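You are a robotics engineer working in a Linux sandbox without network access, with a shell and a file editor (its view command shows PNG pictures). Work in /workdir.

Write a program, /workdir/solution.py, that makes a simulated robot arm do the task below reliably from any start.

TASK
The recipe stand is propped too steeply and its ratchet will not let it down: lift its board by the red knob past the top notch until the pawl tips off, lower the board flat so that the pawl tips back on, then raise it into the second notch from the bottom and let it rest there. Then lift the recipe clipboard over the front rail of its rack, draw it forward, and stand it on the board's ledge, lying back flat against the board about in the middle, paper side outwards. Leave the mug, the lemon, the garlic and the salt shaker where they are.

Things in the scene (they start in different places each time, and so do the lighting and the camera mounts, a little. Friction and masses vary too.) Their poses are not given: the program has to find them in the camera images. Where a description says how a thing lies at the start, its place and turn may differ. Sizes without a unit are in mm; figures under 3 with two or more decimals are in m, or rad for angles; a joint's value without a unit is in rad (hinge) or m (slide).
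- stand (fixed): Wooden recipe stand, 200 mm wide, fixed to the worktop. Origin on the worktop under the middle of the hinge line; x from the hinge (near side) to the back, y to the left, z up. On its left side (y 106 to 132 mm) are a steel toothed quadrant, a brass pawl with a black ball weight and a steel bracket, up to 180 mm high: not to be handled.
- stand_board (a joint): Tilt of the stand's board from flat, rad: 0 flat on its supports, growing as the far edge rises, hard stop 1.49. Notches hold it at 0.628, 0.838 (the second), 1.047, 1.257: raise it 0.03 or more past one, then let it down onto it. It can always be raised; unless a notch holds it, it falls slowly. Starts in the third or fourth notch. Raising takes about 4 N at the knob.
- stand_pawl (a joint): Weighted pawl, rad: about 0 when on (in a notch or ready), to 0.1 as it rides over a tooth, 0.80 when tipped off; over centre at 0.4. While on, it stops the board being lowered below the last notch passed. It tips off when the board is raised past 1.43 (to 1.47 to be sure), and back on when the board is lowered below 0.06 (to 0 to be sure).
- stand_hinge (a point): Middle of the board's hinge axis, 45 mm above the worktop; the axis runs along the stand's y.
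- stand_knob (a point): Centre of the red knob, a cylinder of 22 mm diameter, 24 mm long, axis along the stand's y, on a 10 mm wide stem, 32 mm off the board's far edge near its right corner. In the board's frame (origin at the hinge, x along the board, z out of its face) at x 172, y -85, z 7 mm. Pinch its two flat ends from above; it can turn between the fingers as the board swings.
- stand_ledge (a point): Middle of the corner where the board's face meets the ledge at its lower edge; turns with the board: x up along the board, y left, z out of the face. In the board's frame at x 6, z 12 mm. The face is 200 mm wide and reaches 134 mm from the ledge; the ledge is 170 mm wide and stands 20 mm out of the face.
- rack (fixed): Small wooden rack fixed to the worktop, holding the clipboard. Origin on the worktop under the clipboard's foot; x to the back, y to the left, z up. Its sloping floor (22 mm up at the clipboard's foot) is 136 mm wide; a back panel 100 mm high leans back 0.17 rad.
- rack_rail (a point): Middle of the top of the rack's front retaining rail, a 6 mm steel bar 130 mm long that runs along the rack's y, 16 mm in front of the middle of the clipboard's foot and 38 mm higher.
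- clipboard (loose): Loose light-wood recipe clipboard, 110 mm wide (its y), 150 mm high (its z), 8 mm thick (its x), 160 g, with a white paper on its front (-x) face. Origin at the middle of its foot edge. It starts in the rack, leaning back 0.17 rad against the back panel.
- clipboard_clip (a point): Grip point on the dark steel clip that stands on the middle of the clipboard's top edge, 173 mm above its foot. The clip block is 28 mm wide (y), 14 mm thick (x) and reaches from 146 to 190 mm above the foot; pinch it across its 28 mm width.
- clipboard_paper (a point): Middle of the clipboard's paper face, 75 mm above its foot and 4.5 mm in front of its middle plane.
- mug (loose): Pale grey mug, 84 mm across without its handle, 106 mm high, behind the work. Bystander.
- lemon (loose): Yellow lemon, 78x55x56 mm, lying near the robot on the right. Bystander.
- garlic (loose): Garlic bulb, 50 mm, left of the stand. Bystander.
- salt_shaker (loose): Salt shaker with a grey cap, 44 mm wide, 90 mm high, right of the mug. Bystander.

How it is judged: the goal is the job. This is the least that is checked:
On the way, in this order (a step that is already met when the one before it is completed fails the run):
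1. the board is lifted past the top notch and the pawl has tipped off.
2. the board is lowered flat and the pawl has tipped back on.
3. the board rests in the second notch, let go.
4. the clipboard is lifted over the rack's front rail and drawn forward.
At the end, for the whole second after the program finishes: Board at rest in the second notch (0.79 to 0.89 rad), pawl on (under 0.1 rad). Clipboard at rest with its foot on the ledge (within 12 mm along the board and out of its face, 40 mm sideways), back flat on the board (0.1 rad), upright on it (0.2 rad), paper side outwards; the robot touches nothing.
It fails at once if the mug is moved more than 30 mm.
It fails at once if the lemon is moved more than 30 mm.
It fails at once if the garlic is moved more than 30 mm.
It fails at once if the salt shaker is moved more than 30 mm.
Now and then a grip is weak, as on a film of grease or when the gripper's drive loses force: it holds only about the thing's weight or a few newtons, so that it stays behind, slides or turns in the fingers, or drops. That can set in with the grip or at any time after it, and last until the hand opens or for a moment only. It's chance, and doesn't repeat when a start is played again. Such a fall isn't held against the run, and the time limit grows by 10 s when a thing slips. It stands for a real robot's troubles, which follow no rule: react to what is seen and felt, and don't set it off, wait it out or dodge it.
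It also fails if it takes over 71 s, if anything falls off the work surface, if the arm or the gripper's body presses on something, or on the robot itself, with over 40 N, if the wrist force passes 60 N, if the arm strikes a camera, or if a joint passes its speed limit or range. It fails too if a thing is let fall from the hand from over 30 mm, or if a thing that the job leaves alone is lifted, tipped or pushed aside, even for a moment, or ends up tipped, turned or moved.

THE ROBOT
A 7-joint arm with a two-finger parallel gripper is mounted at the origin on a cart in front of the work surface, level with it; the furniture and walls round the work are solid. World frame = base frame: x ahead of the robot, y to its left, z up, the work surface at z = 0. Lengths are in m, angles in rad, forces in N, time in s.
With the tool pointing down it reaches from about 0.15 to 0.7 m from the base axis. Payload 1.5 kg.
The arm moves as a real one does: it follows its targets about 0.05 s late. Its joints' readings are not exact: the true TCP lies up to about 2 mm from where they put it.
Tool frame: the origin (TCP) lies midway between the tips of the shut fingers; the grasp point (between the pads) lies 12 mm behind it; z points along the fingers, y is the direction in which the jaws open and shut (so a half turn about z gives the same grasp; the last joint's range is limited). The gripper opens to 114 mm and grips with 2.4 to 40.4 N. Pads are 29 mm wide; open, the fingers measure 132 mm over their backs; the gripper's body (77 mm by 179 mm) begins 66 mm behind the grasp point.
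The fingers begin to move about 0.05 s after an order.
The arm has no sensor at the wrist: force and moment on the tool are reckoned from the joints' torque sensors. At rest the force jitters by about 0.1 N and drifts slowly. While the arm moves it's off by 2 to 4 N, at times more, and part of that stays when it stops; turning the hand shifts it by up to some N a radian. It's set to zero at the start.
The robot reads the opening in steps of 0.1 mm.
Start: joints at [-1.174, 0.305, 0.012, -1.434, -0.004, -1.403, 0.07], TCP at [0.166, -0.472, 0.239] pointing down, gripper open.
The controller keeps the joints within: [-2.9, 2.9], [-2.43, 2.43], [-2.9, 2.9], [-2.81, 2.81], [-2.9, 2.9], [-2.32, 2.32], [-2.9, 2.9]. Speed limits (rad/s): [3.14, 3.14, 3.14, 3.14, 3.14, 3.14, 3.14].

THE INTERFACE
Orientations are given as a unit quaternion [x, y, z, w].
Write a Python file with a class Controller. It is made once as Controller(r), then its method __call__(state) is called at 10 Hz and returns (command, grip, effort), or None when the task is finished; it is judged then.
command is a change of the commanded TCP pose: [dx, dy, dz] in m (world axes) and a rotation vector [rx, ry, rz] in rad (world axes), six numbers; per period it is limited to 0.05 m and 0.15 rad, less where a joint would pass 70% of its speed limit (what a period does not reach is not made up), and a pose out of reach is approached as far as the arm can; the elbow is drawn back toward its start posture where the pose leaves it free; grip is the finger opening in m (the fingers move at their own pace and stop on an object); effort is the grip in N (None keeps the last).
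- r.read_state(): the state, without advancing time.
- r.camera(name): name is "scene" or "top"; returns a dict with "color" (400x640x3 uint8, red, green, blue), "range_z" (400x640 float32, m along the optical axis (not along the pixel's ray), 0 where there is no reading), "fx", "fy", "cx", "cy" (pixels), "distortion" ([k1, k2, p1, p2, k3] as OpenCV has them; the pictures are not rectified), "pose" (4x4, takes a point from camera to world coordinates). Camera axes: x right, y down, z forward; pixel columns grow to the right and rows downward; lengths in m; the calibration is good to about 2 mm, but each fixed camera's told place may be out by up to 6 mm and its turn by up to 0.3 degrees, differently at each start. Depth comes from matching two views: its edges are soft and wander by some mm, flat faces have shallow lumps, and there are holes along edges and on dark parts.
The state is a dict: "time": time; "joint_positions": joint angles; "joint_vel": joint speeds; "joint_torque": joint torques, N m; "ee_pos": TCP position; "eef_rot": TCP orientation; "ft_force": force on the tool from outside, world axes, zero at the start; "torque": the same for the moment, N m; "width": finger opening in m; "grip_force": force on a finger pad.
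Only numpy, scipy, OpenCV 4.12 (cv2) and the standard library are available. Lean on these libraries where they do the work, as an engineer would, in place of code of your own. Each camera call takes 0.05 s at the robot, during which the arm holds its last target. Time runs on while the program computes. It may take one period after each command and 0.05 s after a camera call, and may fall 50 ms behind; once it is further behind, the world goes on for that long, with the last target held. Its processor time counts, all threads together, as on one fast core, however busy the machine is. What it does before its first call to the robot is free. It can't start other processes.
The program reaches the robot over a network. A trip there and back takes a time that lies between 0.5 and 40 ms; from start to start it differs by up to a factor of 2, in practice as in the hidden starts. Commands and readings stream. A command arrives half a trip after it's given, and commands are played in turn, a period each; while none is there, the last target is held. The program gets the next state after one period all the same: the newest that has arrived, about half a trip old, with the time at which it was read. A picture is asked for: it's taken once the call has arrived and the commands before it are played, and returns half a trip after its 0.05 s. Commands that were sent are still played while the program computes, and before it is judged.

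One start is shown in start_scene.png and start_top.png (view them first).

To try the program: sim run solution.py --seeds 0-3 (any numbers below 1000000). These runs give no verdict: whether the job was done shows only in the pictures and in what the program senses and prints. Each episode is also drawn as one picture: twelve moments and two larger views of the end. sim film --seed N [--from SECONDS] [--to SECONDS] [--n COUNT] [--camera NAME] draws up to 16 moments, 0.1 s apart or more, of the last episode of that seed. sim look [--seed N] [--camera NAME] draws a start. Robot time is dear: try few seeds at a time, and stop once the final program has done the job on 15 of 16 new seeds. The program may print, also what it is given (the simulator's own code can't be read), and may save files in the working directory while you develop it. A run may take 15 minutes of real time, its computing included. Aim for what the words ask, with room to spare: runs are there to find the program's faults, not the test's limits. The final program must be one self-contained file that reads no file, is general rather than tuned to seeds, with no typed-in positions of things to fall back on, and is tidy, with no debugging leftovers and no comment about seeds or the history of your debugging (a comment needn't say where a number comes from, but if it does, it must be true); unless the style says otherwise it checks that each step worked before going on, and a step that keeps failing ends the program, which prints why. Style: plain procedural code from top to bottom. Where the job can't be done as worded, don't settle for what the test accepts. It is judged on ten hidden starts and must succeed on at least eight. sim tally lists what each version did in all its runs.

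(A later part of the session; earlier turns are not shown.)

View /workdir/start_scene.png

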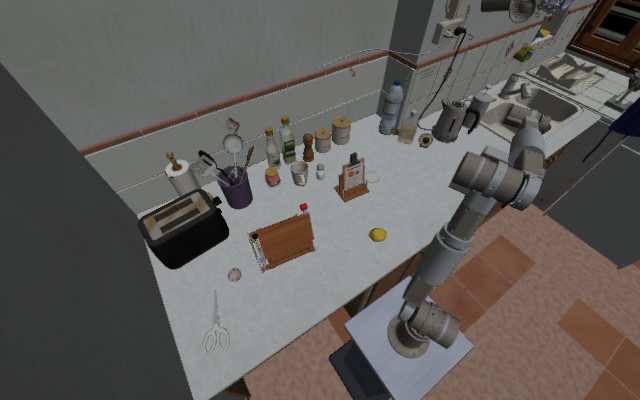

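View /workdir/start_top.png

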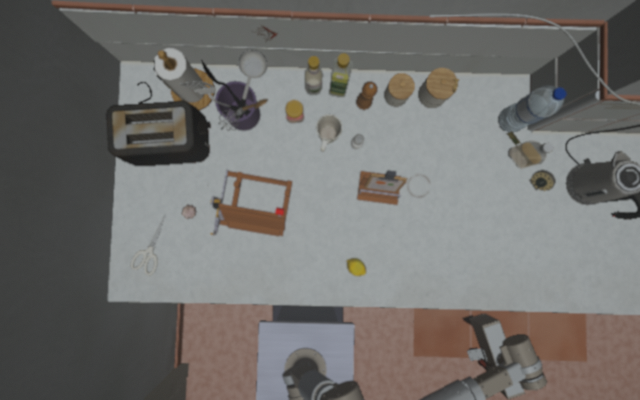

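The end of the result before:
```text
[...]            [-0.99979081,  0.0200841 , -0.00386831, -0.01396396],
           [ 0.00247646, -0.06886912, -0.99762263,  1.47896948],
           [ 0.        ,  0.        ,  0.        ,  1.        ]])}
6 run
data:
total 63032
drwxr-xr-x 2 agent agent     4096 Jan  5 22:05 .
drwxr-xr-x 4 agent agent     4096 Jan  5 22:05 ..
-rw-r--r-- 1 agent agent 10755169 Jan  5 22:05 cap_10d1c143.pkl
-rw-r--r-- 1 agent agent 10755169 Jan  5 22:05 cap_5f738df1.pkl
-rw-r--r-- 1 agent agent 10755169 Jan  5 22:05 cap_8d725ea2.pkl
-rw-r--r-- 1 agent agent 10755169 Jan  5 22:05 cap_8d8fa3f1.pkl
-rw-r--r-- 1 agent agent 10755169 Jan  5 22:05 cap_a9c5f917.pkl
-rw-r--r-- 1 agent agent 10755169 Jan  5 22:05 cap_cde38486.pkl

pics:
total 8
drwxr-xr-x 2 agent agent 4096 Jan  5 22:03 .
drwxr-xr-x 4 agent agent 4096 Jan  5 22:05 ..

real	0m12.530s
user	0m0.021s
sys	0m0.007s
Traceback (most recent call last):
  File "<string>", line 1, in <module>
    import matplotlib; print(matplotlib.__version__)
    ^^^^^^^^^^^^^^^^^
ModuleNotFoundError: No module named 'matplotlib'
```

```bash
cd /workdir/data; i=0; for n in 10d1c143 cde38486 a9c5f917 5f738df1 8d725ea2 8d8fa3f1; do mv cap_$n.pkl s$i.pkl; i=$((i+1)); done; cd ..
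cat > u.py <<'E'
import numpy as np, pickle, cv2
def load(i): return pickle.load(open(f'/workdir/data/s{i}.pkl','rb'))
def proj(c,P):
    P=np.atleast_2d(P); T=np.linalg.inv(c['pose']); q=P@T[:3,:3].T+T[:3,3]
    x=q[:,:2]/q[:,2:]; x=x*(1+c['distortion'][0]*(x**2).sum(1,keepdims=True))
    return x*[c['fx'],c['fy']]+[c['cx'],c['cy']]
def cloud(c):
    K=np.array([[c['fx'],0,c['cx']],[0,c['fy'],c['cy']],[0,0,1]])
    u,v=np.meshgrid(np.arange(640.),np.arange(400.))
    n=cv2.undistortPoints(np.stack([u,v],-1).reshape(-1,1,2),K,c['distortion']).reshape(400,640,2)
    q=np.dstack([n,np.ones((400,640))])*c['range_z'][...,None]
    return q@c['pose'][:3,:3].T+c['pose'][:3,3]
def crop(img,uv,h=55,s=8,interp=cv2.INTER_CUBIC):
    u,v=np.round(uv).astype(int)
    return cv2.resize(img[v-h:v+h,u-h:u+h],None,fx=s,fy=s,interpolation=interp)
E
cat > v.py <<'E'
from u import *
d=load(0)
for nm,P in (('stand',[.48,.13,.07]),('rack',[.53,-.28,.08])):
  rows=[]
  for n in('scene','top'):
    c=d[n][0]; uv=proj(c,P)[0]; W=cloud(c)
    z=cv2.applyColorMap(np.clip((W[...,2]+.01)/.24*255,0,255).astype(np.uint8),cv2.COLORMAP_TURBO); z[c['range_z']==0]=0
    rows.append(np.hstack([crop(c['color'][...,::-1],uv,50,7),crop(z,uv,50,7,cv2.INTER_NEAREST)]))
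  cv2.imwrite(f'pics/{nm}.png',np.vstack(rows))
E
python3 v.py; sim look --seed 0; sim look --seed 0 --camera x
```

View /workdir/pics/stand.png

View /workdir/pics/rack.png

```text
picture: /workdir/pics/look_1.png
refused: cameras: scene, top
```

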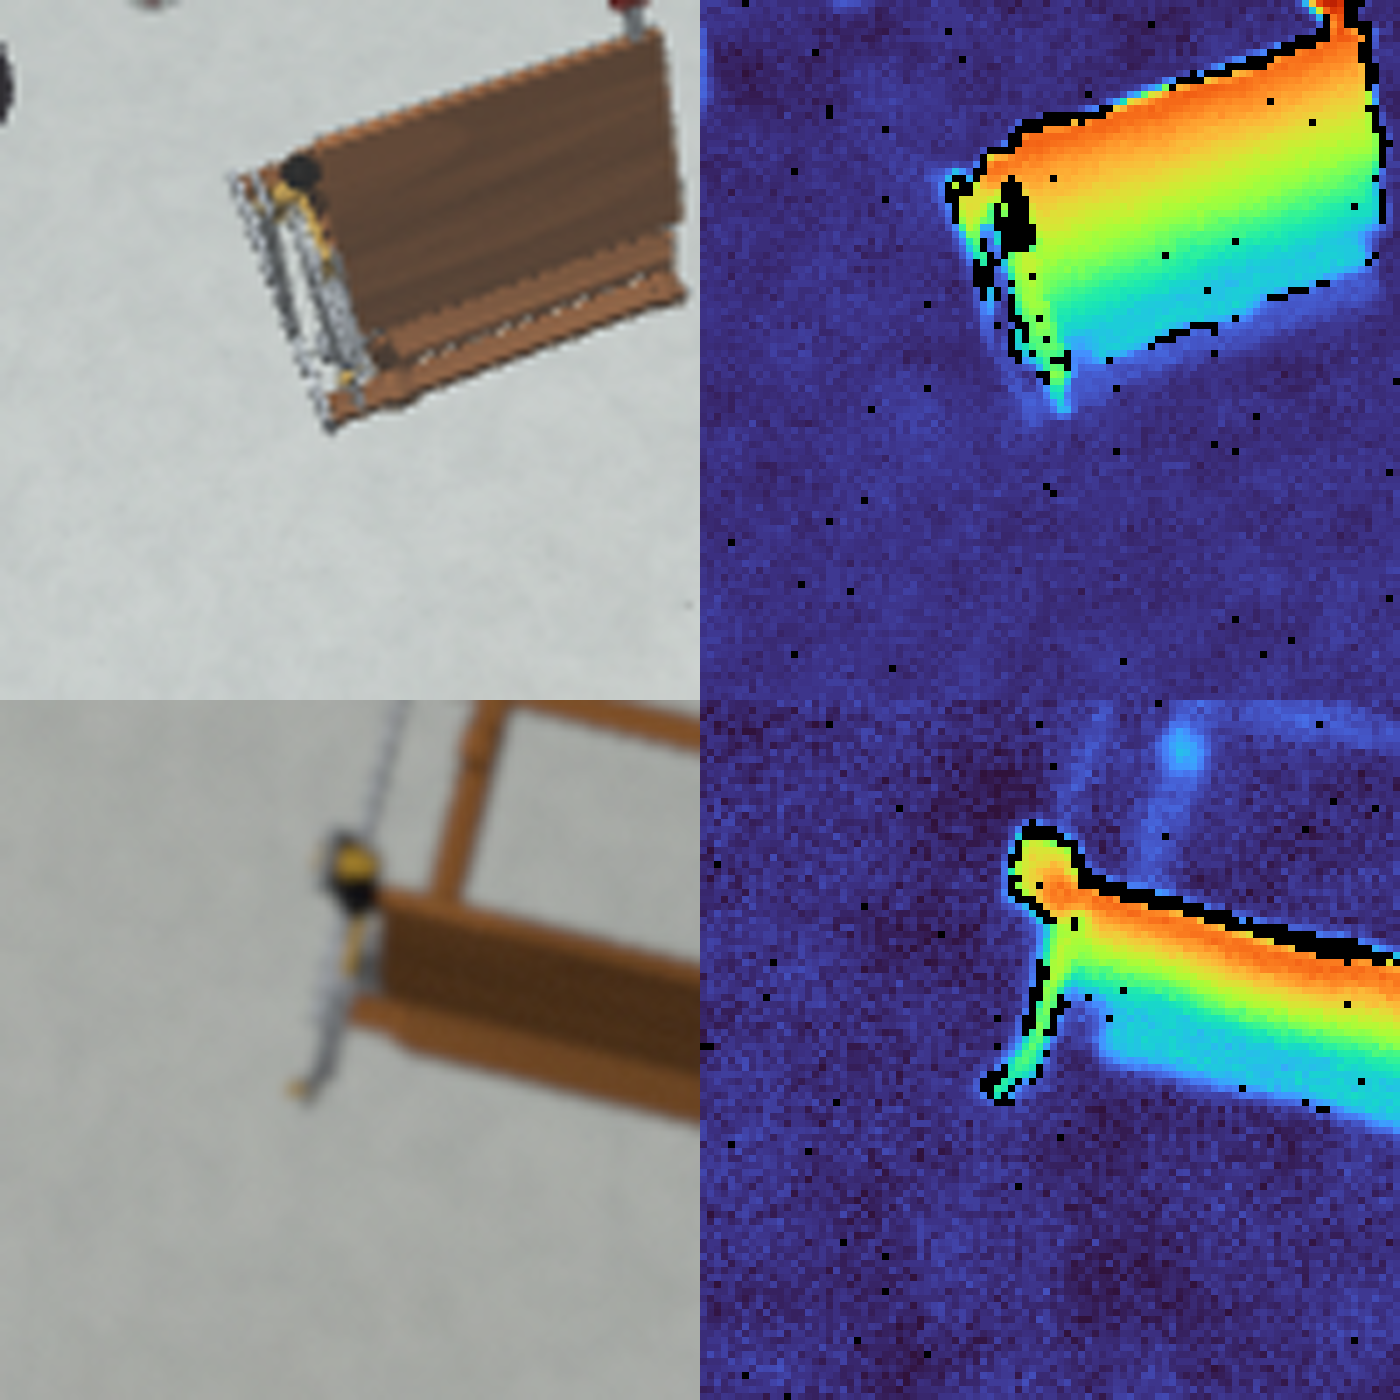

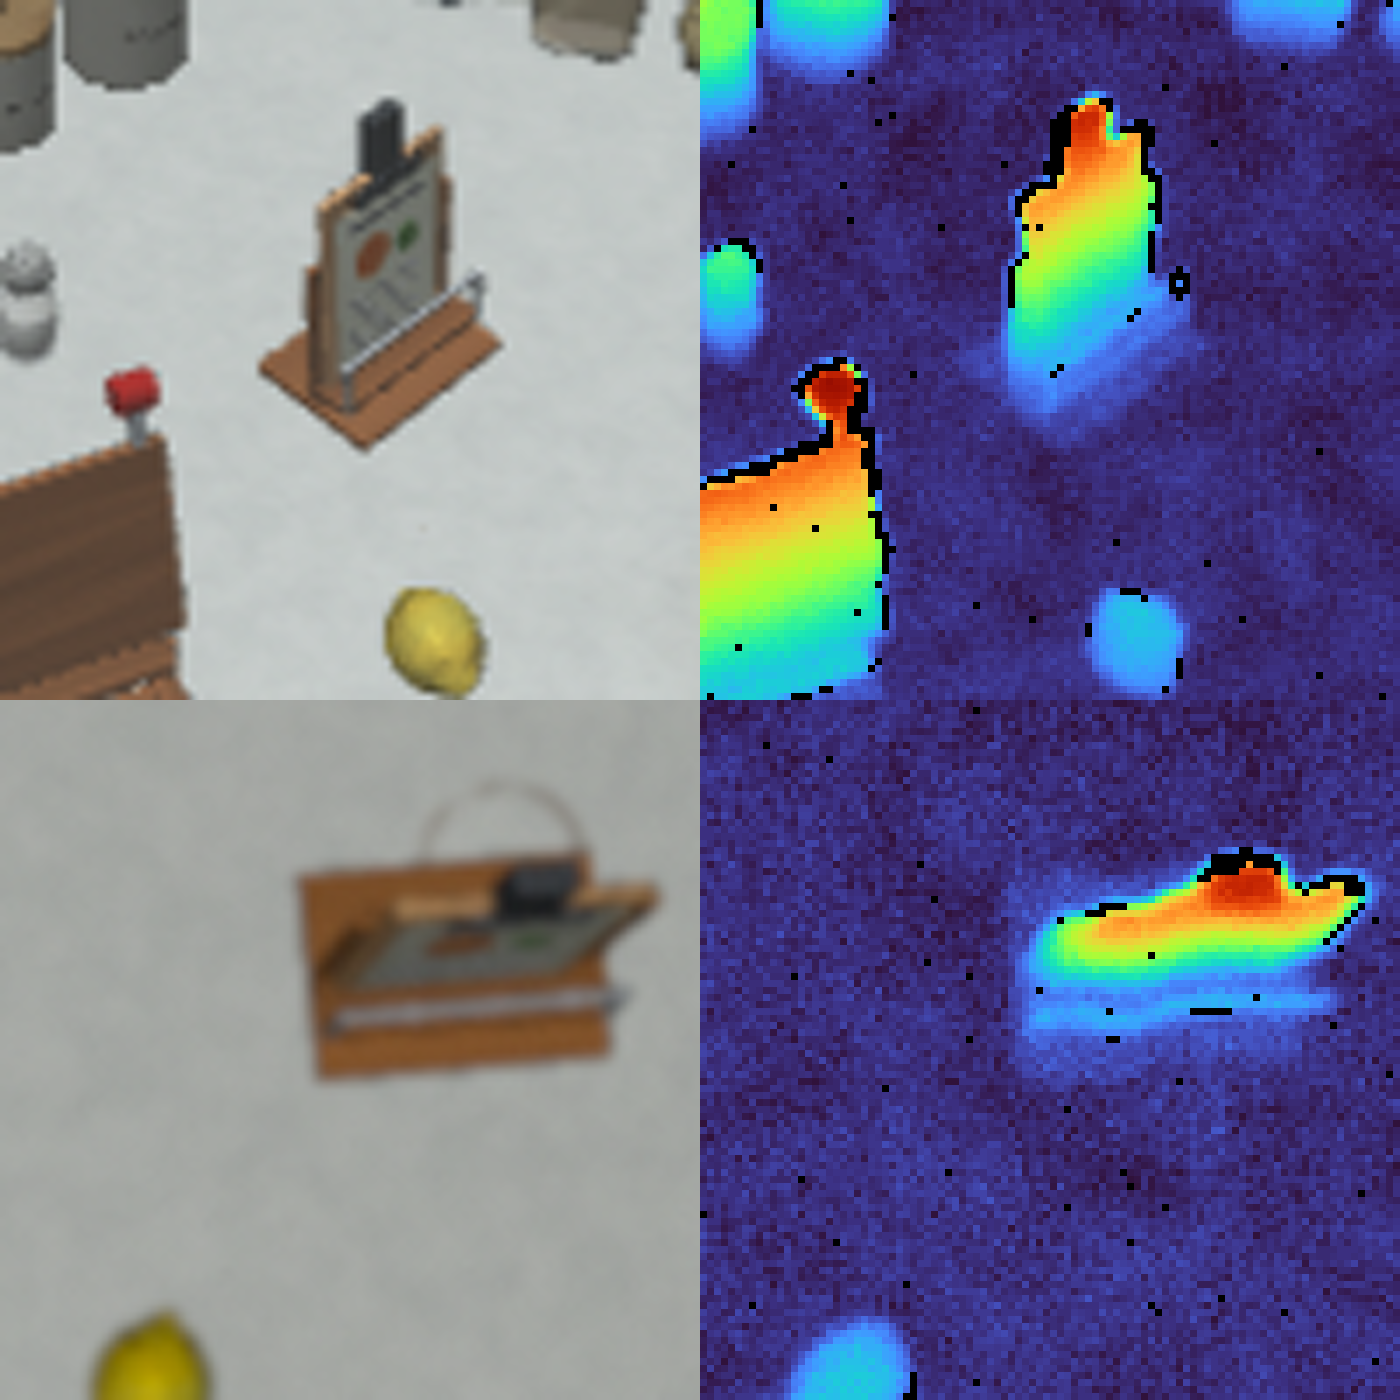

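```bash
cd /workdir; cat > v.py <<'E'
from u import *
rows=[]
for i in range(6):
    d=load(i)
    rows.append(np.hstack([cv2.resize(d['scene'][0]['color'][110:310,190:450,::-1],None,fx=1.8,fy=1.8),cv2.resize(d['top'][0]['color'][100:300,170:470,::-1],None,fx=1.8,fy=1.8)]))
    for n in('scene','top'):
        c=d[n][0];W=cloud(c); m=(abs(W[...,2])<.015)&(W[...,0]>.25)&(W[...,0]<.75)&(abs(W[...,1])<.45)
        P=W[m]; A=np.c_[P[:,0]-.5,P[:,1],np.ones(len(P))]; s=np.linalg.lstsq(A,P[:,2],rcond=None)[0]
        print(i,n,(s*1000).round(1),(np.std(A@s-P[:,2])*1000).round(2),'temporal',np.std((d[n][0]['range_z']-d[n][1]['range_z'])[m&(d[n][1]['range_z']>0)])*1000/1.41)
cv2.imwrite('pics/all.png',np.vstack([np.hstack(rows[i:i+2]) for i in (0,2,4)]))
E
python3 v.py
```

View /workdir/pics/all.png

View /workdir/pics/look_1.png

```text
0 scene [-1.   4.1  0.1] 2.92 temporal 2.3583436
0 top [-1.1 -0.2 -0.5] 4.12 temporal 3.371954
1 scene [3.7 3.  2.1] 2.82 temporal 2.3175042
1 top [0.6 3.7 2.4] 3.83 temporal 3.324013
2 scene [ 4.3  3.7 -4.9] 3.33 temporal 2.404071
2 top [3.4 1.8 3.2] 3.85 temporal 3.4336452
3 scene [ 4.2 -4.3  0.6] 3.0 temporal 2.3358624
3 top [-1.7 -4.1  3.2] 3.96 temporal 3.4576674
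4 scene [-0.7 -2.2 -0.1] 2.95 temporal 2.3895233
4 top [ 2.1  0.6 -5.4] 4.16 temporal 3.3321257
5 scene [ 1.6 -2.2 -1.5] 3.09 temporal 2.4229746
5 top [ 3.   0.7 -2.8] 4.18 temporal 3.4552655
```

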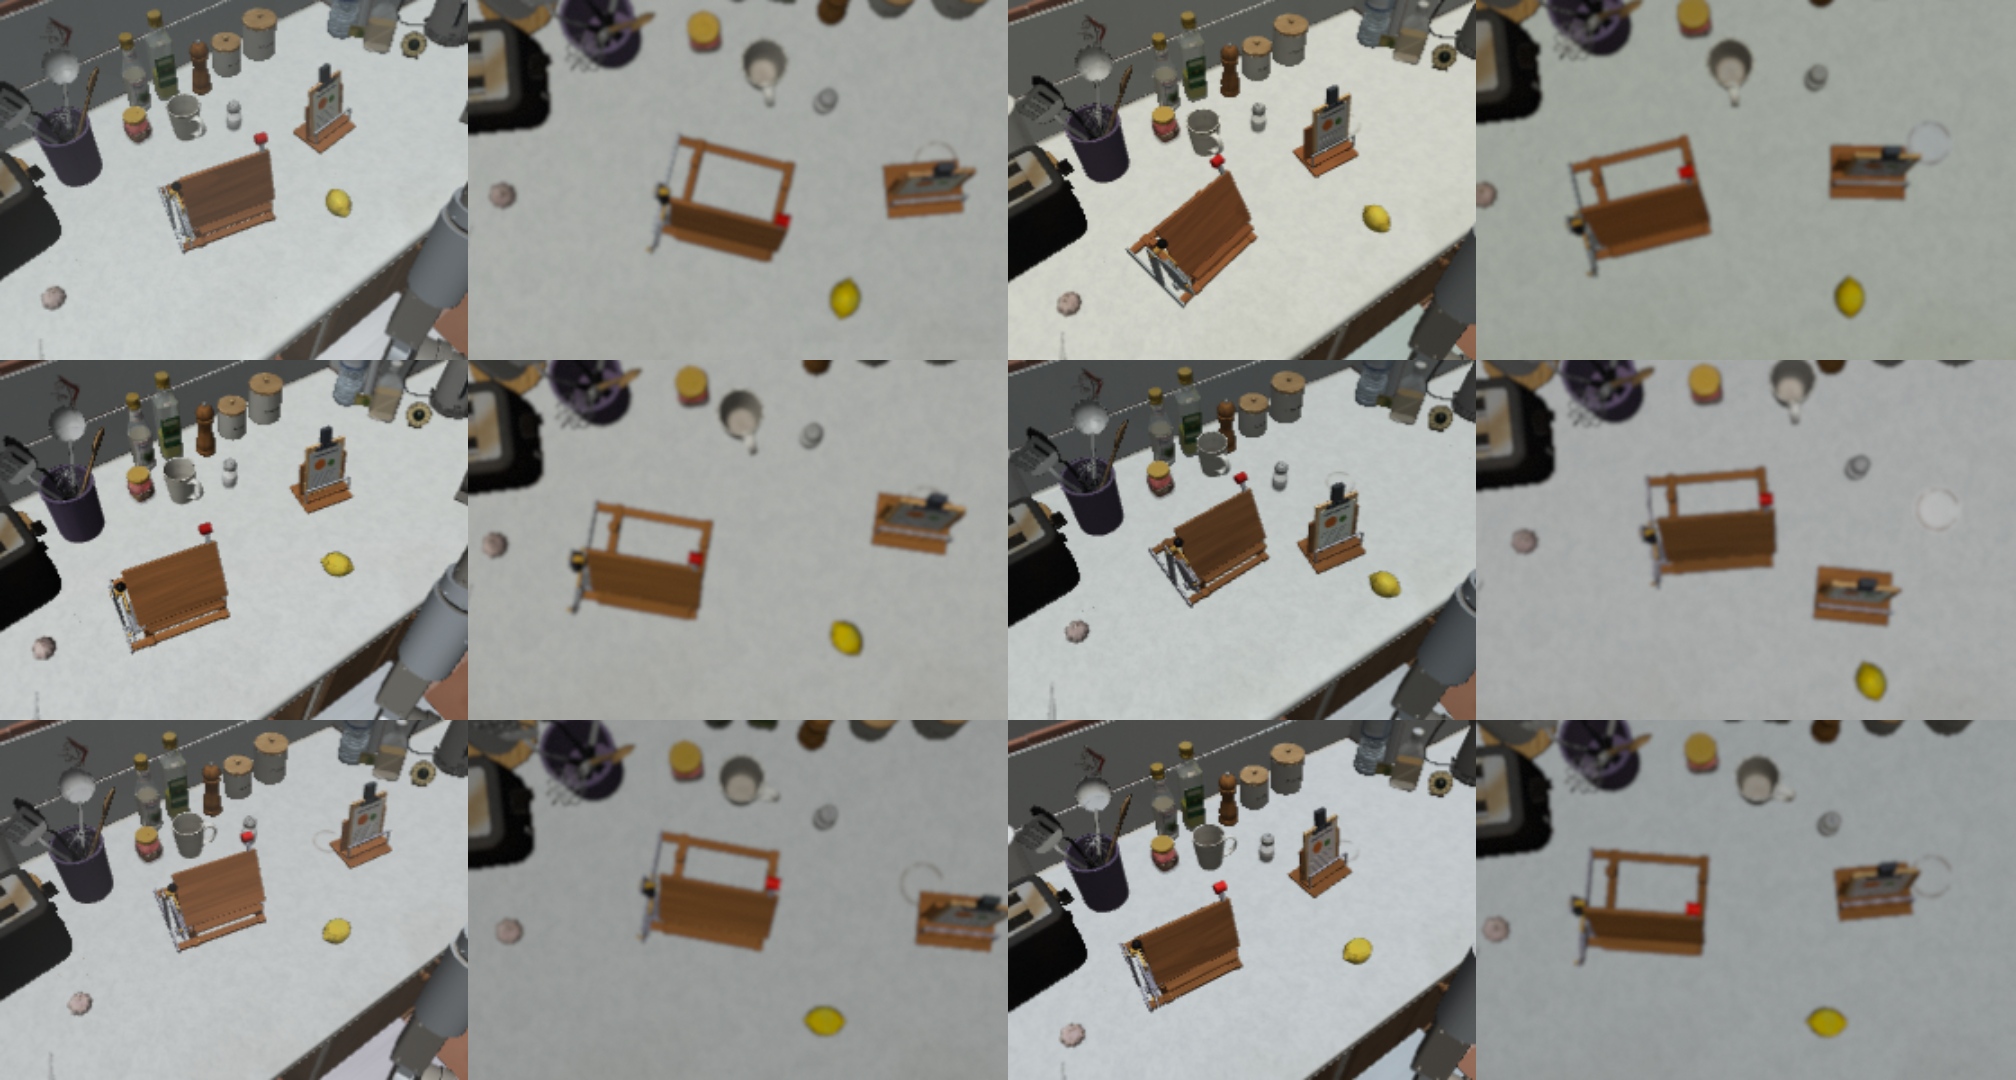

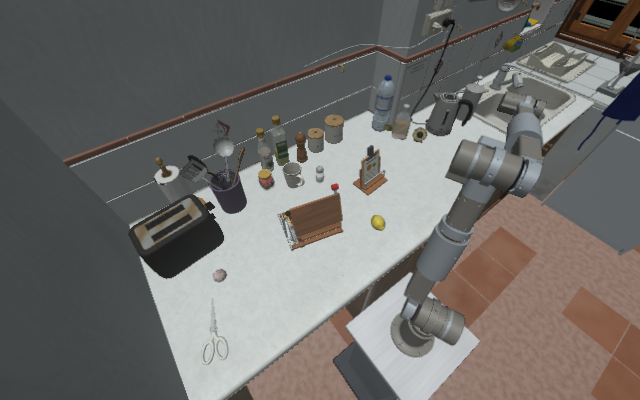

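```bash
cd /workdir; cat > p0.py <<'E'
from u import *
from types import SimpleNamespace as NS
from scipy.spatial.transform import Rotation as Rot
def fit_plane(P,tols):
    keep=np.ones(len(P),bool)
    for t in tols:
        c=P[keep].mean(0); n=np.linalg.eigh(np.cov(P[keep].T))[1][:,0]
        keep=abs((P-c)@n)<t
    return c,n*np.sign(n[2])
def view(cs):
    c=dict(cs[0]); z=np.array([k['range_z'] for k in cs]); c['range_z']=z.sum(0)/np.maximum((z>0).sum(0),1); c['color']=np.mean([k['color'] for k in cs],0).astype(np.float32)
    W=cloud(c); m=(abs(W[...,2])<.02)&(W[...,0]>.25)&(W[...,0]<.75)&(abs(W[...,1])<.45)
    p,n=fit_plane(W[m],[.008,.005,.005])
    R=Rot.from_rotvec(np.cross(n,[0,0,1])).as_matrix(); T=c['pose'].copy(); T[:3,:3]=R@T[:3,:3]; T[2,3]=(T[:3,3]-p)@n; c['pose']=T; c['W']=cloud(c); return c
def ray(c,uv):
    K=np.array([[c['fx'],0,c['cx']],[0,c['fy'],c['cy']],[0,0,1]])
    return c['pose'][:3,:3]@np.r_[cv2.undistortPoints(np.array([[uv]],float),K,c['distortion']).ravel(),1]
ims=[]
for i in range(6):
    d=load(i); row=[]
    for n in('scene','top'):
        c=view(d[n]); col=c['color']; W=c['W']; R,G,B=col.transpose(2,0,1)
        m=(R>2.2*G)&(R>70)&(G<1.5*B+5)
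        k,lab,st,cen=cv2.connectedComponentsWithStats(m.astype(np.uint8))
        for j in range(1,k):
            P=W[(lab==j)&(c['range_z']>0)]
            if len(P)<3: continue
            p=np.median(P,0)
            if .1<p[2]<.3 and .2<p[0]<.8 and abs(p[1])<.5:
                print(i,n,st[j,4],p.round(4),col[lab==j].mean(0).round(),end=' '); kp=p; uv=cen[j]
        q=W-kp; m=(np.hypot(q[...,0]+.05,q[...,1]-.075)<.085)&(W[...,2]>.085)&(W[...,2]<.155)&(R>1.25*G)
        p,nn=fit_plane(W[m],[.01,.005,.004]); ang=np.arccos(nn[2]); yaw=np.arctan2(-nn[1],-nn[0])
        a=1.047 if ang<1.15 else 1.257; kz=.045+.172*np.sin(a)+.007*np.cos(a); r=ray(c,uv); o=c['pose'][:3,3]; kk=o+r*(kz-o[2])/r[2]
        n2=np.array([-np.sin(a)*np.cos(yaw),-np.sin(a)*np.sin(yaw),np.cos(a)])
        print('ang %.3f yaw %.3f'%(ang,yaw),kk.round(4),'off %.1f'%(1000*(p-kk)@n2))
        if n=='scene':
            m=(W[...,0]>.3)&(W[...,0]<.65)&(W[...,1]<kp[1]-.06)&(W[...,1]>-.42)&(W[...,2]>.095)&(W[...,2]<.16)
            cp,cn=fit_plane(W[m],[.02,.01,.005,.003,.003]); print('   clip',cp.round(3),np.arcsin(cn[2]).round(3),np.arctan2(-cn[1],-cn[0]).round(3))
        y=np.cross(cn,[0,0,1]); y/=np.linalg.norm(y); z=np.cross(y,cn)
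        a_,b_=np.meshgrid(np.arange(-80,80)*.001,np.arange(-110,130)*.001); Q=cp-a_[...,None]*y-b_[...,None]*z
        uv=proj(c,Q.reshape(-1,3)).reshape(240,160,2).astype(np.float32)
        row.append(cv2.resize(cv2.remap(col,uv,None,cv2.INTER_LINEAR)[...,::-1]*1.3,None,fx=2,fy=2))
    ims.append(np.vstack(row))
cv2.imwrite('pics/rect.png',np.hstack(ims).clip(0,255).astype(np.uint8))
E
python3 p0.py
```

View /workdir/pics/rect.png

```text
0 scene 26 [ 0.5042 -0.0766  0.2153] [150.  52.  50.] ang 1.244 yaw -0.240 [ 0.508  -0.0805  0.2108] off 6.4
   clip [ 0.574 -0.338  0.126] 0.156 0.036
0 top 36 [ 0.5123 -0.0745  0.2149] [140.  25.  19.] ang 1.262 yaw -0.265 [ 0.5146 -0.0739  0.2108] off 6.3
1 scene 34 [0.5626 0.0696 0.1944] [144.  28.  25.] ang 1.049 yaw 0.216 [0.5627 0.0697 0.1974] off 4.9
   clip [ 0.575 -0.251  0.127] 0.168 -0.044
1 top 23 [0.5569 0.074  0.1826] [136.  34.  28.] ang 1.060 yaw 0.212 [0.5603 0.0737 0.1974] off 6.1
2 scene 30 [0.5246 0.0551 0.1978] [136.  25.  23.] ang 1.035 yaw -0.220 [0.527  0.0557 0.1974] off 7.3
   clip [ 0.596 -0.34   0.126] 0.165 -0.158
2 top 32 [0.5301 0.0526 0.1968] [142.  29.  24.] ang 1.047 yaw -0.224 [0.5306 0.0533 0.1974] off 6.9
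3 scene 24 [ 0.6221 -0.0423  0.2012] [133.  26.  24.] ang 1.034 yaw 0.063 [ 0.627  -0.0425  0.1974] off 7.2
   clip [ 0.469 -0.199  0.127] 0.172 -0.115
3 top 36 [ 0.6271 -0.044   0.1985] [142.  31.  27.] ang 1.039 yaw 0.066 [ 0.6276 -0.0439  0.1974] off 5.8
4 scene 27 [ 0.6124 -0.085   0.198 ] [169.  50.  48.] ang 1.033 yaw -0.199 [ 0.6132 -0.0842  0.1974] off 6.0
   clip [ 0.562 -0.399  0.127] 0.19 -0.194
4 top 39 [ 0.6067 -0.0792  0.1981] [160.  32.  27.] ang 1.038 yaw -0.207 [ 0.6082 -0.0789  0.1974] off 4.7
5 scene 31 [0.5531 0.0697 0.2145] [176.  36.  33.] ang 1.263 yaw -0.081 [0.5588 0.0674 0.2108] off 6.6
   clip [ 0.606 -0.249  0.128] 0.158 0.095
5 top 39 [0.5511 0.068  0.2099] [162.  32.  26.] ang 1.261 yaw -0.087 [0.5514 0.0685 0.2108] off 4.1
```

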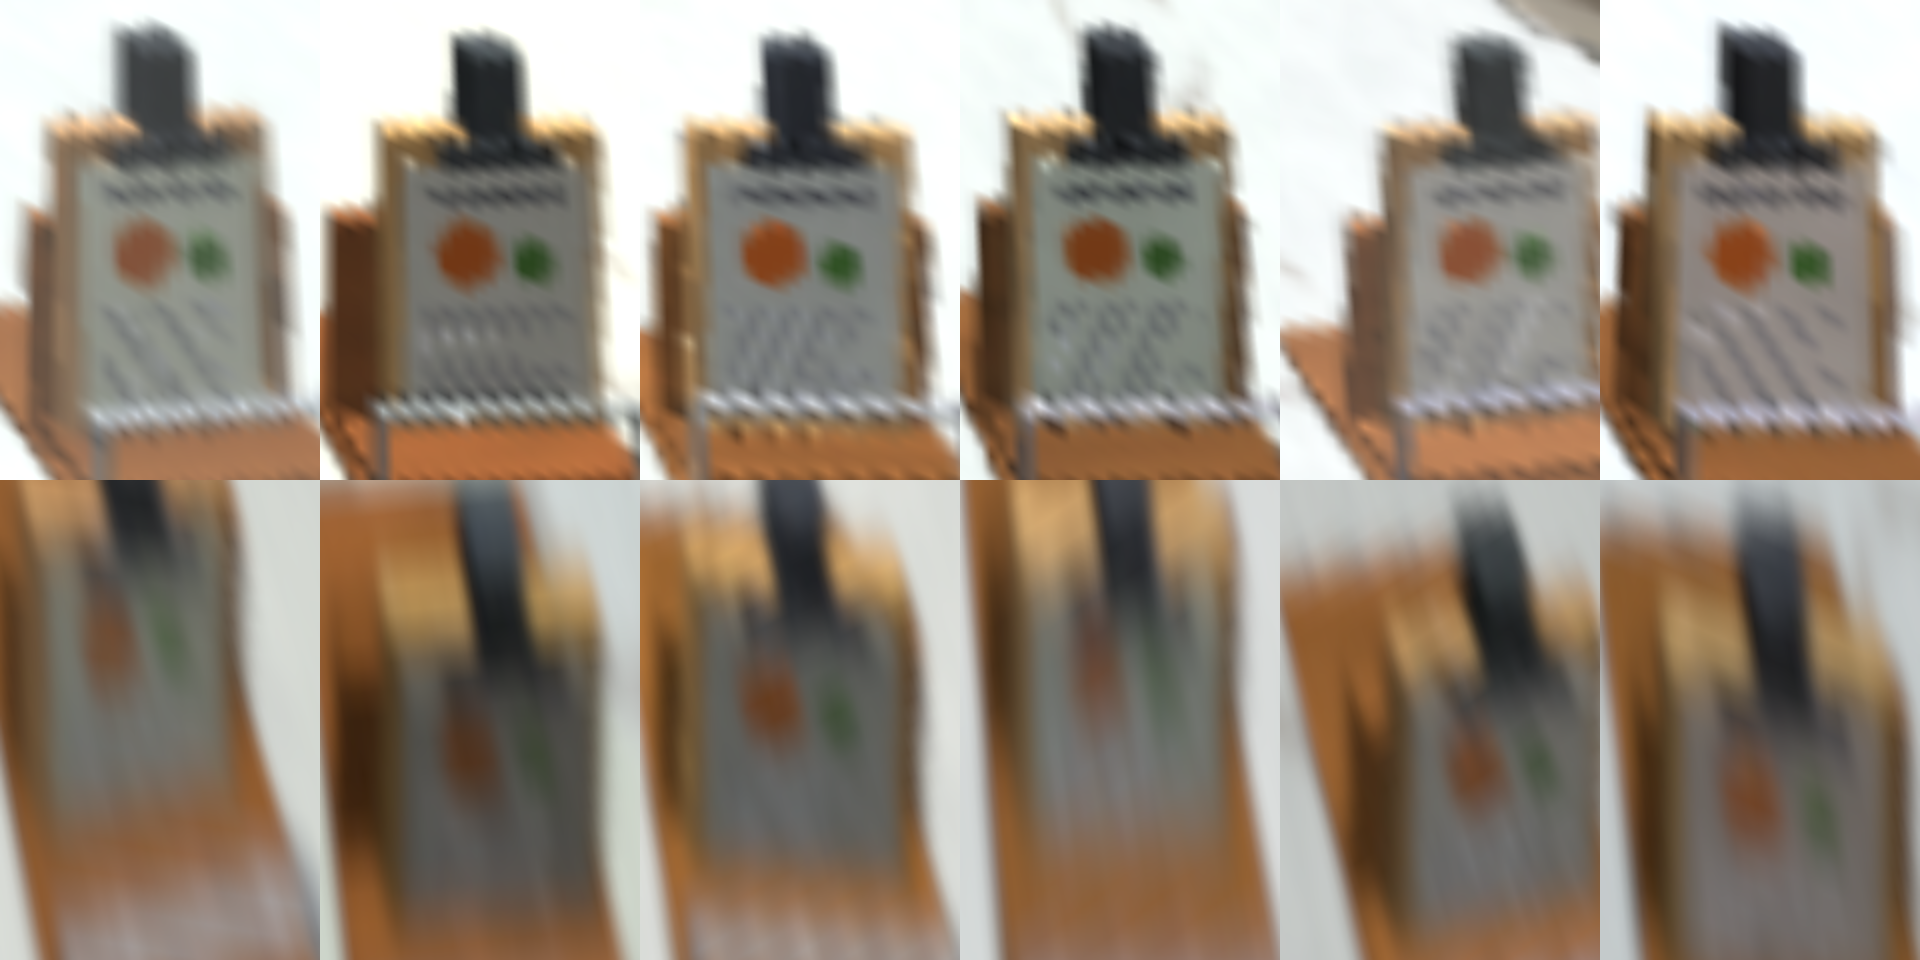

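```bash
cd /workdir; cat > part_see.py <<'E'
"""Reset the recipe stand to its second notch and stand the clipboard on its ledge."""
from types import SimpleNamespace

import cv2
import numpy as np
from scipy.spatial import cKDTree
from scipy.spatial.transform import Rotation

cv2.setNumThreads(1)
X, Y, Z = np.eye(3)

# The stand. Points are in the board's frame.
HINGE_HEIGHT = 0.045
KNOB = np.array([0.172, -0.085, 0.007])
KNOB_LENGTH = 0.024
LEDGE = np.array([0.006, 0.0, 0.012])
NOTCHES = np.array([0.628, 0.838, 1.047, 1.257])
GOAL_NOTCH = NOTCHES[1]

# The clipboard and its rack. Points are in the clipboard's frame.
CLIP = np.array([0.0, 0.0, 0.173])
CLIP_WIDTH = 0.028
PAPER = np.array([-0.0045, 0.0, 0.075])
RACK_LEAN = 0.17
RACK_FLOOR = 0.022
RAIL_TOP = 0.060

# The gripper's grasp point, in the tool's frame.
GRASP = np.array([0.0, 0.0, -0.012])


# ---------------------------------------------------------------- geometry

def frame(pos, rot):
    return SimpleNamespace(pos=np.array(pos, float), rot=rot)


def to_world(f, points):
    return f.rot.apply(points) + f.pos


def to_local(f, points):
    return f.rot.inv().apply(points - f.pos)


def frame_through(local, world, rot):
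    """The frame with orientation rot whose point `local` lies at `world`."""
    return frame(world - rot.apply(local), rot)


def yaw_pitch(yaw, pitch=0.0):
    return Rotation.from_euler("ZY", [yaw, pitch])


def unit(v):
    return v / np.linalg.norm(v)


def board_frame(stand, angle):
    return frame(stand.pos + HINGE_HEIGHT * Z, stand.rot * yaw_pitch(0.0, -angle))


def knob_position(stand, angle):
    return to_world(board_frame(stand, angle), KNOB)


def knob_angle(stand, point):
    """The board's tilt that brings the knob nearest to a point."""
    x, _, z = to_local(stand, point)
    return np.arctan2(z - HINGE_HEIGHT, x) - np.arctan2(KNOB[2], KNOB[0])


def fit_plane(points, tolerances, keep=slice(None)):
    """Centre and upward normal of a plane, refitted to ever tighter inliers."""
    for tolerance in tolerances:
        centre = points[keep].mean(0)
        normal = np.linalg.eigh(np.cov(points[keep].T))[1][:, 0]
        keep = np.abs((points - centre) @ normal) < tolerance
        if keep.sum() < 10:
            break
    return centre, normal if normal[2] >= 0 else -normal


# ---------------------------------------------------------------- cameras

def calibrate(r, name):
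    """A camera's model, its tilt and height corrected so that the worktop is at z = 0."""
    shot = r.camera(name)
    matrix = np.array([[shot["fx"], 0, shot["cx"]], [0, shot["fy"], shot["cy"]], [0, 0, 1]])
    distortion = np.array(shot["distortion"], float)
    rows, cols = shot["range_z"].shape
    pixels = np.dstack(np.meshgrid(np.arange(cols), np.arange(rows))).astype(np.float32)
    rays = cv2.undistortPoints(pixels.reshape(-1, 1, 2), matrix, distortion)
    rays = np.dstack([rays.reshape(rows, cols, 2), np.ones((rows, cols))])
    told = np.array(shot["pose"])
    points = (rays * shot["range_z"][..., None]) @ told[:3, :3].T + told[:3, 3]
    worktop = (np.abs(points - [0.5, 0.0, 0.0]) < [0.25, 0.45, 0.02]).all(-1)
    centre, normal = fit_plane(points[worktop], (0.009, 0.007, 0.007))
    rot = Rotation.from_rotvec(np.cross(normal, Z)) * Rotation.from_matrix(told[:3, :3])
    return SimpleNamespace(
        name=name, matrix=matrix, distortion=distortion, rot=rot,
        pos=np.r_[told[:2, 3], (told[:3, 3] - centre) @ normal],
        rays=rays @ rot.as_matrix().T, white=np.median(shot["color"][worktop], axis=0))


def take_view(r, camera, count=1):
    """Mean of some pictures: colour relative to the worktop's, depth and world points."""
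    shots = [r.camera(camera.name) for _ in range(count)]
    depths = np.array([shot["range_z"] for shot in shots])
    depth = (depths.sum(0) / np.maximum((depths > 0).sum(0), 1)).astype(np.float32)
    colour = sum(shot["color"].astype(np.float32) for shot in shots)
    colour /= np.float32(count * camera.white)
    return SimpleNamespace(camera=camera, colour=colour, depth=depth,
                           points=camera.pos + camera.rays * depth[..., None])


# ---------------------------------------------------------------- finding the stand

def red_blobs(view):
    """(rough position, ray through the middle) of each red patch, the reddest first."""
    red, green, blue = cv2.split(view.colour)
    redness = red - 2.2 * green + 0.6 * blue
    count, labels, stats, _ = cv2.connectedComponentsWithStats(
        ((redness > 0.2) & (red > 2.0 * green) & (green < 1.5 * blue + 0.03)).astype(np.uint8))
    blobs = []
    for label in range(1, count):
        left, top, width, height, area = stats[label]
        box = np.s_[top:top + height, left:left + width]
        mask = labels[box] == label
        points = view.points[box][mask & (view.depth[box] > 0)]
        if 6 <= area <= 120 and len(points) >= 3:
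            weights = redness[box][mask]
            ray = np.average(view.camera.rays[box][mask], axis=0, weights=weights)
            blobs.append((weights.sum(), np.median(points, axis=0), unit(ray)))
    return [blob[1:] for blob in sorted(blobs, key=lambda blob: -blob[0])]


def stand_in_view(view):
    """(knob position, yaw, notch) of the steeply propped stand in one view, or None."""
    red, green, _ = cv2.split(view.colour)
    wood = view.points[(red > 1.2 * green) & (np.abs(view.points[..., 2] - 0.12) < 0.035)]
    for rough, ray in red_blobs(view):
        if not (0.15 < rough[2] < 0.25 and np.hypot(*rough[:2]) < 0.8):
            continue
        face = np.zeros(len(wood), bool)
        for notch in NOTCHES[2:]:
            for yaw in np.arange(-1.0, 1.01, 0.05):
                local = to_local(frame_through(KNOB, rough, yaw_pitch(yaw, -notch)), wood)
                inside = (np.abs(local - [0.08, 0.0, 0.012]) < [0.06, 0.085, 0.012]).all(1)
                face = max(face, inside, key=np.sum)
        if face.sum() < 100:
            continue
        _, normal = fit_plane(wood[face], (0.006, 0.004, 0.004))
        notch = NOTCHES[np.argmin(np.abs(NOTCHES - np.arccos(normal[2])))]
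        height = HINGE_HEIGHT + yaw_pitch(0.0, -notch).apply(KNOB)[2]
        knob = view.camera.pos + ray * (height - view.camera.pos[2]) / ray[2]
        return knob, np.arctan2(-normal[1], -normal[0]), notch
    return None


def find_stand(views):
    """The stand's frame and notch, or None. Shifts the cameras to agree on the knob."""
    found = [(view, stand_in_view(view)) for view in views]
    found = [(view, *result) for view, result in found if result]
    if not found:
        return None
    views, knobs, yaws, notches = zip(*found)
    if np.ptp(knobs, axis=0).max() > 0.025 or np.ptp(notches) > 0:
        return None
    knob, yaw = np.mean(knobs, axis=0), np.mean(yaws)
    for view, own in zip(views, knobs):
        view.camera.pos += knob - own
        view.points += knob - own
    hinge = frame_through(KNOB, knob, yaw_pitch(yaw, -notches[0])).pos
    return frame(hinge - HINGE_HEIGHT * Z, yaw_pitch(yaw)), notches[0]


def board_angle(views, stand):
    """The board's tilt from where on its arc the knob is seen, or None."""
    angles = np.arange(-0.05, 1.55, 0.004)
    arc = to_world(stand, Rotation.from_rotvec(np.outer(-angles, Y)).apply(KNOB) + HINGE_HEIGHT * Z)
    cost = np.zeros(len(angles))
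    for view in views:
        for rough, ray in red_blobs(view):
            off_ray = np.linalg.norm(np.cross(arc - view.camera.pos, ray), axis=1)
            off_point = np.linalg.norm(arc - rough, axis=1)
            if off_ray.min() < 0.012 and off_point.min() < 0.03:
                cost += off_ray ** 2 + 0.05 * off_point ** 2
                break
    return angles[np.argmin(cost)] if cost.any() else None


# ---------------------------------------------------------------- finding the clipboard

def face_grid(cell, margin=0.0):
    """Cells over the clipboard's outline: rightward and upward of the middle of a face."""
    half_u, half_v = round((0.072 + margin) / cell), round((0.12 + margin) / cell)
    return np.meshgrid(cell * np.arange(-half_u, half_u + 1), cell * np.arange(-half_v, half_v + 1))


def face_template(cell, front):
    """Weights on (lies in the plane, is wood-coloured, is dark) for one of the faces."""
    u, v = face_grid(cell)
    z = v + PAPER[2]

    def box(half_width, low, high):
        inset = np.minimum(half_width - np.abs(u), np.minimum(z - low, high - z))
        return np.clip(inset / cell + 0.5, 0, 1)

    def share(region):
        return region / region.sum()

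    plate, clip = box(0.055, 0.0, 0.15), box(0.014, 0.146, 0.19)
    around = box(0.07, -0.015, 0.165) * (1 - box(0.058, -0.003, 0.153)) * (1 - box(0.025, 0.14, 0.2))
    if front:
        clip = np.maximum(clip, box(0.03, 0.135, 0.147))
        orange_disc = np.hypot(u + 0.015, z - 0.09) < 0.016
        not_wood = box(0.047, 0.008, 0.138) * ~orange_disc
    else:
        not_wood = around
    wood = plate * (1 - not_wood) * (1 - clip)
    return np.dstack([0.3 * (share(plate) - share(around)),
                      0.4 * (share(wood) - share(not_wood)),
                      0.3 * (share(clip) - share(box(0.05, 0.0, 0.2) * (1 - clip)))]).astype(np.float32)


def face_features(view, points):
    """How far each point of a grid is seen to lie on a surface, wood-coloured and dark."""
    camera = view.camera
    local = (points - camera.pos) @ camera.rot.as_matrix()
    cell_to_ray = np.column_stack([local[0, 1] - local[0, 0], local[1, 0] - local[0, 0], local[0, 0]])
    pixels, _ = cv2.initUndistortRectifyMap(camera.matrix, camera.distortion, np.linalg.inv(cell_to_ray),
                                            np.eye(3), points.shape[1::-1], cv2.CV_32FC2)
    depth = cv2.remap(view.depth, pixels, None, cv2.INTER_NEAREST)
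    red, green, blue = cv2.split(cv2.remap(view.colour, pixels, None, cv2.INTER_LINEAR))
    behind = depth - local[..., 2]
    visible = (depth == 0) | (behind > -0.025)
    surface = np.where(depth == 0, 0.4, np.clip(2 - np.abs(behind) / 0.004, 0, 1))
    wood = np.clip(((red - blue) / (red + blue + 0.05) - 0.04) / 0.16, 0, 1)
    dark = np.clip((0.45 - np.maximum(red, green)) / 0.17, 0, 1) * (1 - wood)
    return np.where(visible[..., None], np.dstack([surface, wood, dark]), 0.3).astype(np.float32)


def match_face(view, face, turns, reach, cell, sides):
    """Slide and turn the templates in a face's plane: the best (score, face, is the front)."""
    u, v = face_grid(cell, reach)
    templates = {front: face_template(cell, front) for front in sides}
    best = (-np.inf,)
    for turn in turns:
        rot = face.rot * Rotation.from_rotvec(turn * X)
        points = face.pos - u[..., None] * rot.apply(Y) + v[..., None] * rot.apply(Z)
        features = face_features(view, points)
        for front, template in templates.items():
            _, score, _, (col, row) = cv2.minMaxLoc(cv2.matchTemplate(features, template, cv2.TM_CCORR))
            if score > best[0]:
                middle = points[row + template.shape[0] // 2, col + template.shape[1] // 2]
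                best = score, frame(middle, rot), front
    return best


def facing(view, centre, normal, up):
    """A frame on a plane, with x away from the camera and z as near to `up` as may be."""
    away = normal * np.sign(normal @ (centre - view.camera.pos))
    return frame(centre, Rotation.align_vectors([away, up], [X, Z], weights=[np.inf, 1])[0])


def flat_patches(points, count):
    """(centre, normal) of the largest flat patches of about the clipboard's size."""
    if len(points) < 120:
        return
    samples = points[::max(1, len(points) // 150)]
    near = points[cKDTree(points).query(samples, 70)[1]]
    centres = near.mean(1)
    near -= centres[:, None]
    normals = np.linalg.eigh(near.transpose(0, 2, 1) @ near)[1][:, :, 0]
    close = cdist(centres, points) < 0.11
    flat = np.abs(normals @ points.T - (normals * centres).sum(1)[:, None]) < 0.003
    for _ in range(count):
        best = np.argmax((close & flat).sum(1))
        if (close[best] & flat[best]).sum() < 100:
            return
        centre, normal = fit_plane(points[close[best]], (0.003,) * 3, flat[best, close[best]])
        yield centre, normal
        flat &= ~(close[best] & (np.abs((points - centre) @ normal) < 0.005))


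def find_clipboard(view, region, tries):
    """(score, frame) of the best match for the clipboard among a view's points in a region."""
    points = view.points[region & (view.depth > 0)]
    matches = []
    for centre, normal in flat_patches(points, tries):
        if abs(normal @ unit(centre - view.camera.pos)) > 0.25:
            face = facing(view, centre, normal, np.cross(normal, centre - view.camera.pos))
            matches.append(match_face(view, face, np.radians(np.arange(0, 360, 10)), 0.07, 0.005, (True, False)))
    if not matches:
        return 0.0, None
    score, face, front = max(matches, key=lambda match: match[0])
    for span, reach, cell in ((0.12, 0.01, 0.0025), (0.03, 0.004, 0.0012)):
        inner = (np.abs(to_local(face, points)) < [0.008, 0.046, 0.062]).all(1)
        if inner.sum() < 60:
            return 0.0, None
        centre, normal = fit_plane(points[inner], (0.004, 0.003, 0.003))
        face = facing(view, face.pos - normal * ((face.pos - centre) @ normal), normal, face.rot.apply(Z))
        score, face, _ = match_face(view, face, np.linspace(-span, span, 5), reach, cell, (front,))
    foot = to_world(face, -PAPER)
    return score, frame(foot, face.rot if front else face.rot * yaw_pitch(np.pi))


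def above_worktop(view):
    """Mask of what stands or lies on the worktop within the arm's reach."""
    x, y, z = cv2.split(view.points.astype(np.float32))
    return (cv2.medianBlur(z, 5) > 0.005) & (z < 0.24) & (x > 0.17) & (np.hypot(x, y) < 0.8)
E
sed -i 's/^from scipy.spatial.transform/from scipy.spatial.distance import cdist\n&/' part_see.py
cat > t1.py <<'E'
from u import load
from part_see import *
import time,sys
class R:
    def __init__(s,d): s.d=d; s.k={'scene':0,'top':0}
    def camera(s,n): s.k[n]+=1; return s.d[n][s.k[n]%3]
for i in range(int(sys.argv[1])):
    r=R(load(i)); t=time.process_time()
    cams=[calibrate(r,n) for n in('scene','top')]; t1=time.process_time(); views=[take_view(r,c,3) for c in cams]; t2=time.process_time()
    st,notch=find_stand(views); t3=time.process_time(); a=board_angle(views,st); t4=time.process_time()
    s,f=find_clipboard(views[0],above_worktop(views[0]),6); t5=time.process_time()
    print(i,st.pos.round(3),st.rot.as_rotvec()[2].round(3),notch,a.round(3),'| %.2f'%s,f.pos.round(4),f.rot.as_euler('ZYX').round(3),'rel',to_local(st,f.pos).round(3),np.diff([t,t1,t2,t3,t4,t5]).round(2))
E
OMP_NUM_THREADS=1 python3 t1.py 6; python3 -c "import scipy;print(scipy.__version__)"
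```

```text
0 [ 0.489  0.016 -0.   ] -0.264 1.257 1.258 | 0.72 [ 0.5617 -0.3374  0.0208] [ 0.05   0.187 -0.005] rel [ 0.162 -0.323  0.021] [0.08 0.02 0.02 0.   0.52]
1 [ 0.466  0.137 -0.   ] 0.214 1.047 1.046 | 0.71 [ 0.5584 -0.2551  0.02  ] [-0.04   0.172 -0.007] rel [ 0.007 -0.403  0.02 ] [0.08 0.02 0.02 0.   0.5 ]
2 [ 0.47   0.155 -0.   ] -0.227 1.047 1.046 | 0.80 [ 0.5827 -0.34    0.02  ] [-0.16   0.181 -0.012] rel [ 0.222 -0.457  0.02 ] [0.06 0.01 0.02 0.   0.5 ]
3 [ 0.542  0.037 -0.   ] 0.062 1.047 1.05 | 0.81 [ 0.4547 -0.2012  0.0207] [-0.11   0.172 -0.012] rel [-0.102 -0.232  0.021] [0.07 0.01 0.02 0.   0.55]
4 [ 0.55   0.018 -0.   ] -0.212 1.047 1.05 | 0.76 [ 0.5384 -0.4201  0.0205] [-0.147  0.192  0.002] rel [ 0.08  -0.431  0.02 ] [0.07 0.01 0.02 0.   0.51]
5 [ 0.516  0.156 -0.   ] -0.077 1.257 1.258 | 0.74 [ 0.5879 -0.2531  0.0204] [0.107 0.169 0.   ] rel [ 0.103 -0.402  0.02 ] [0.07 0.01 0.02 0.   0.53]
1.16.1
```

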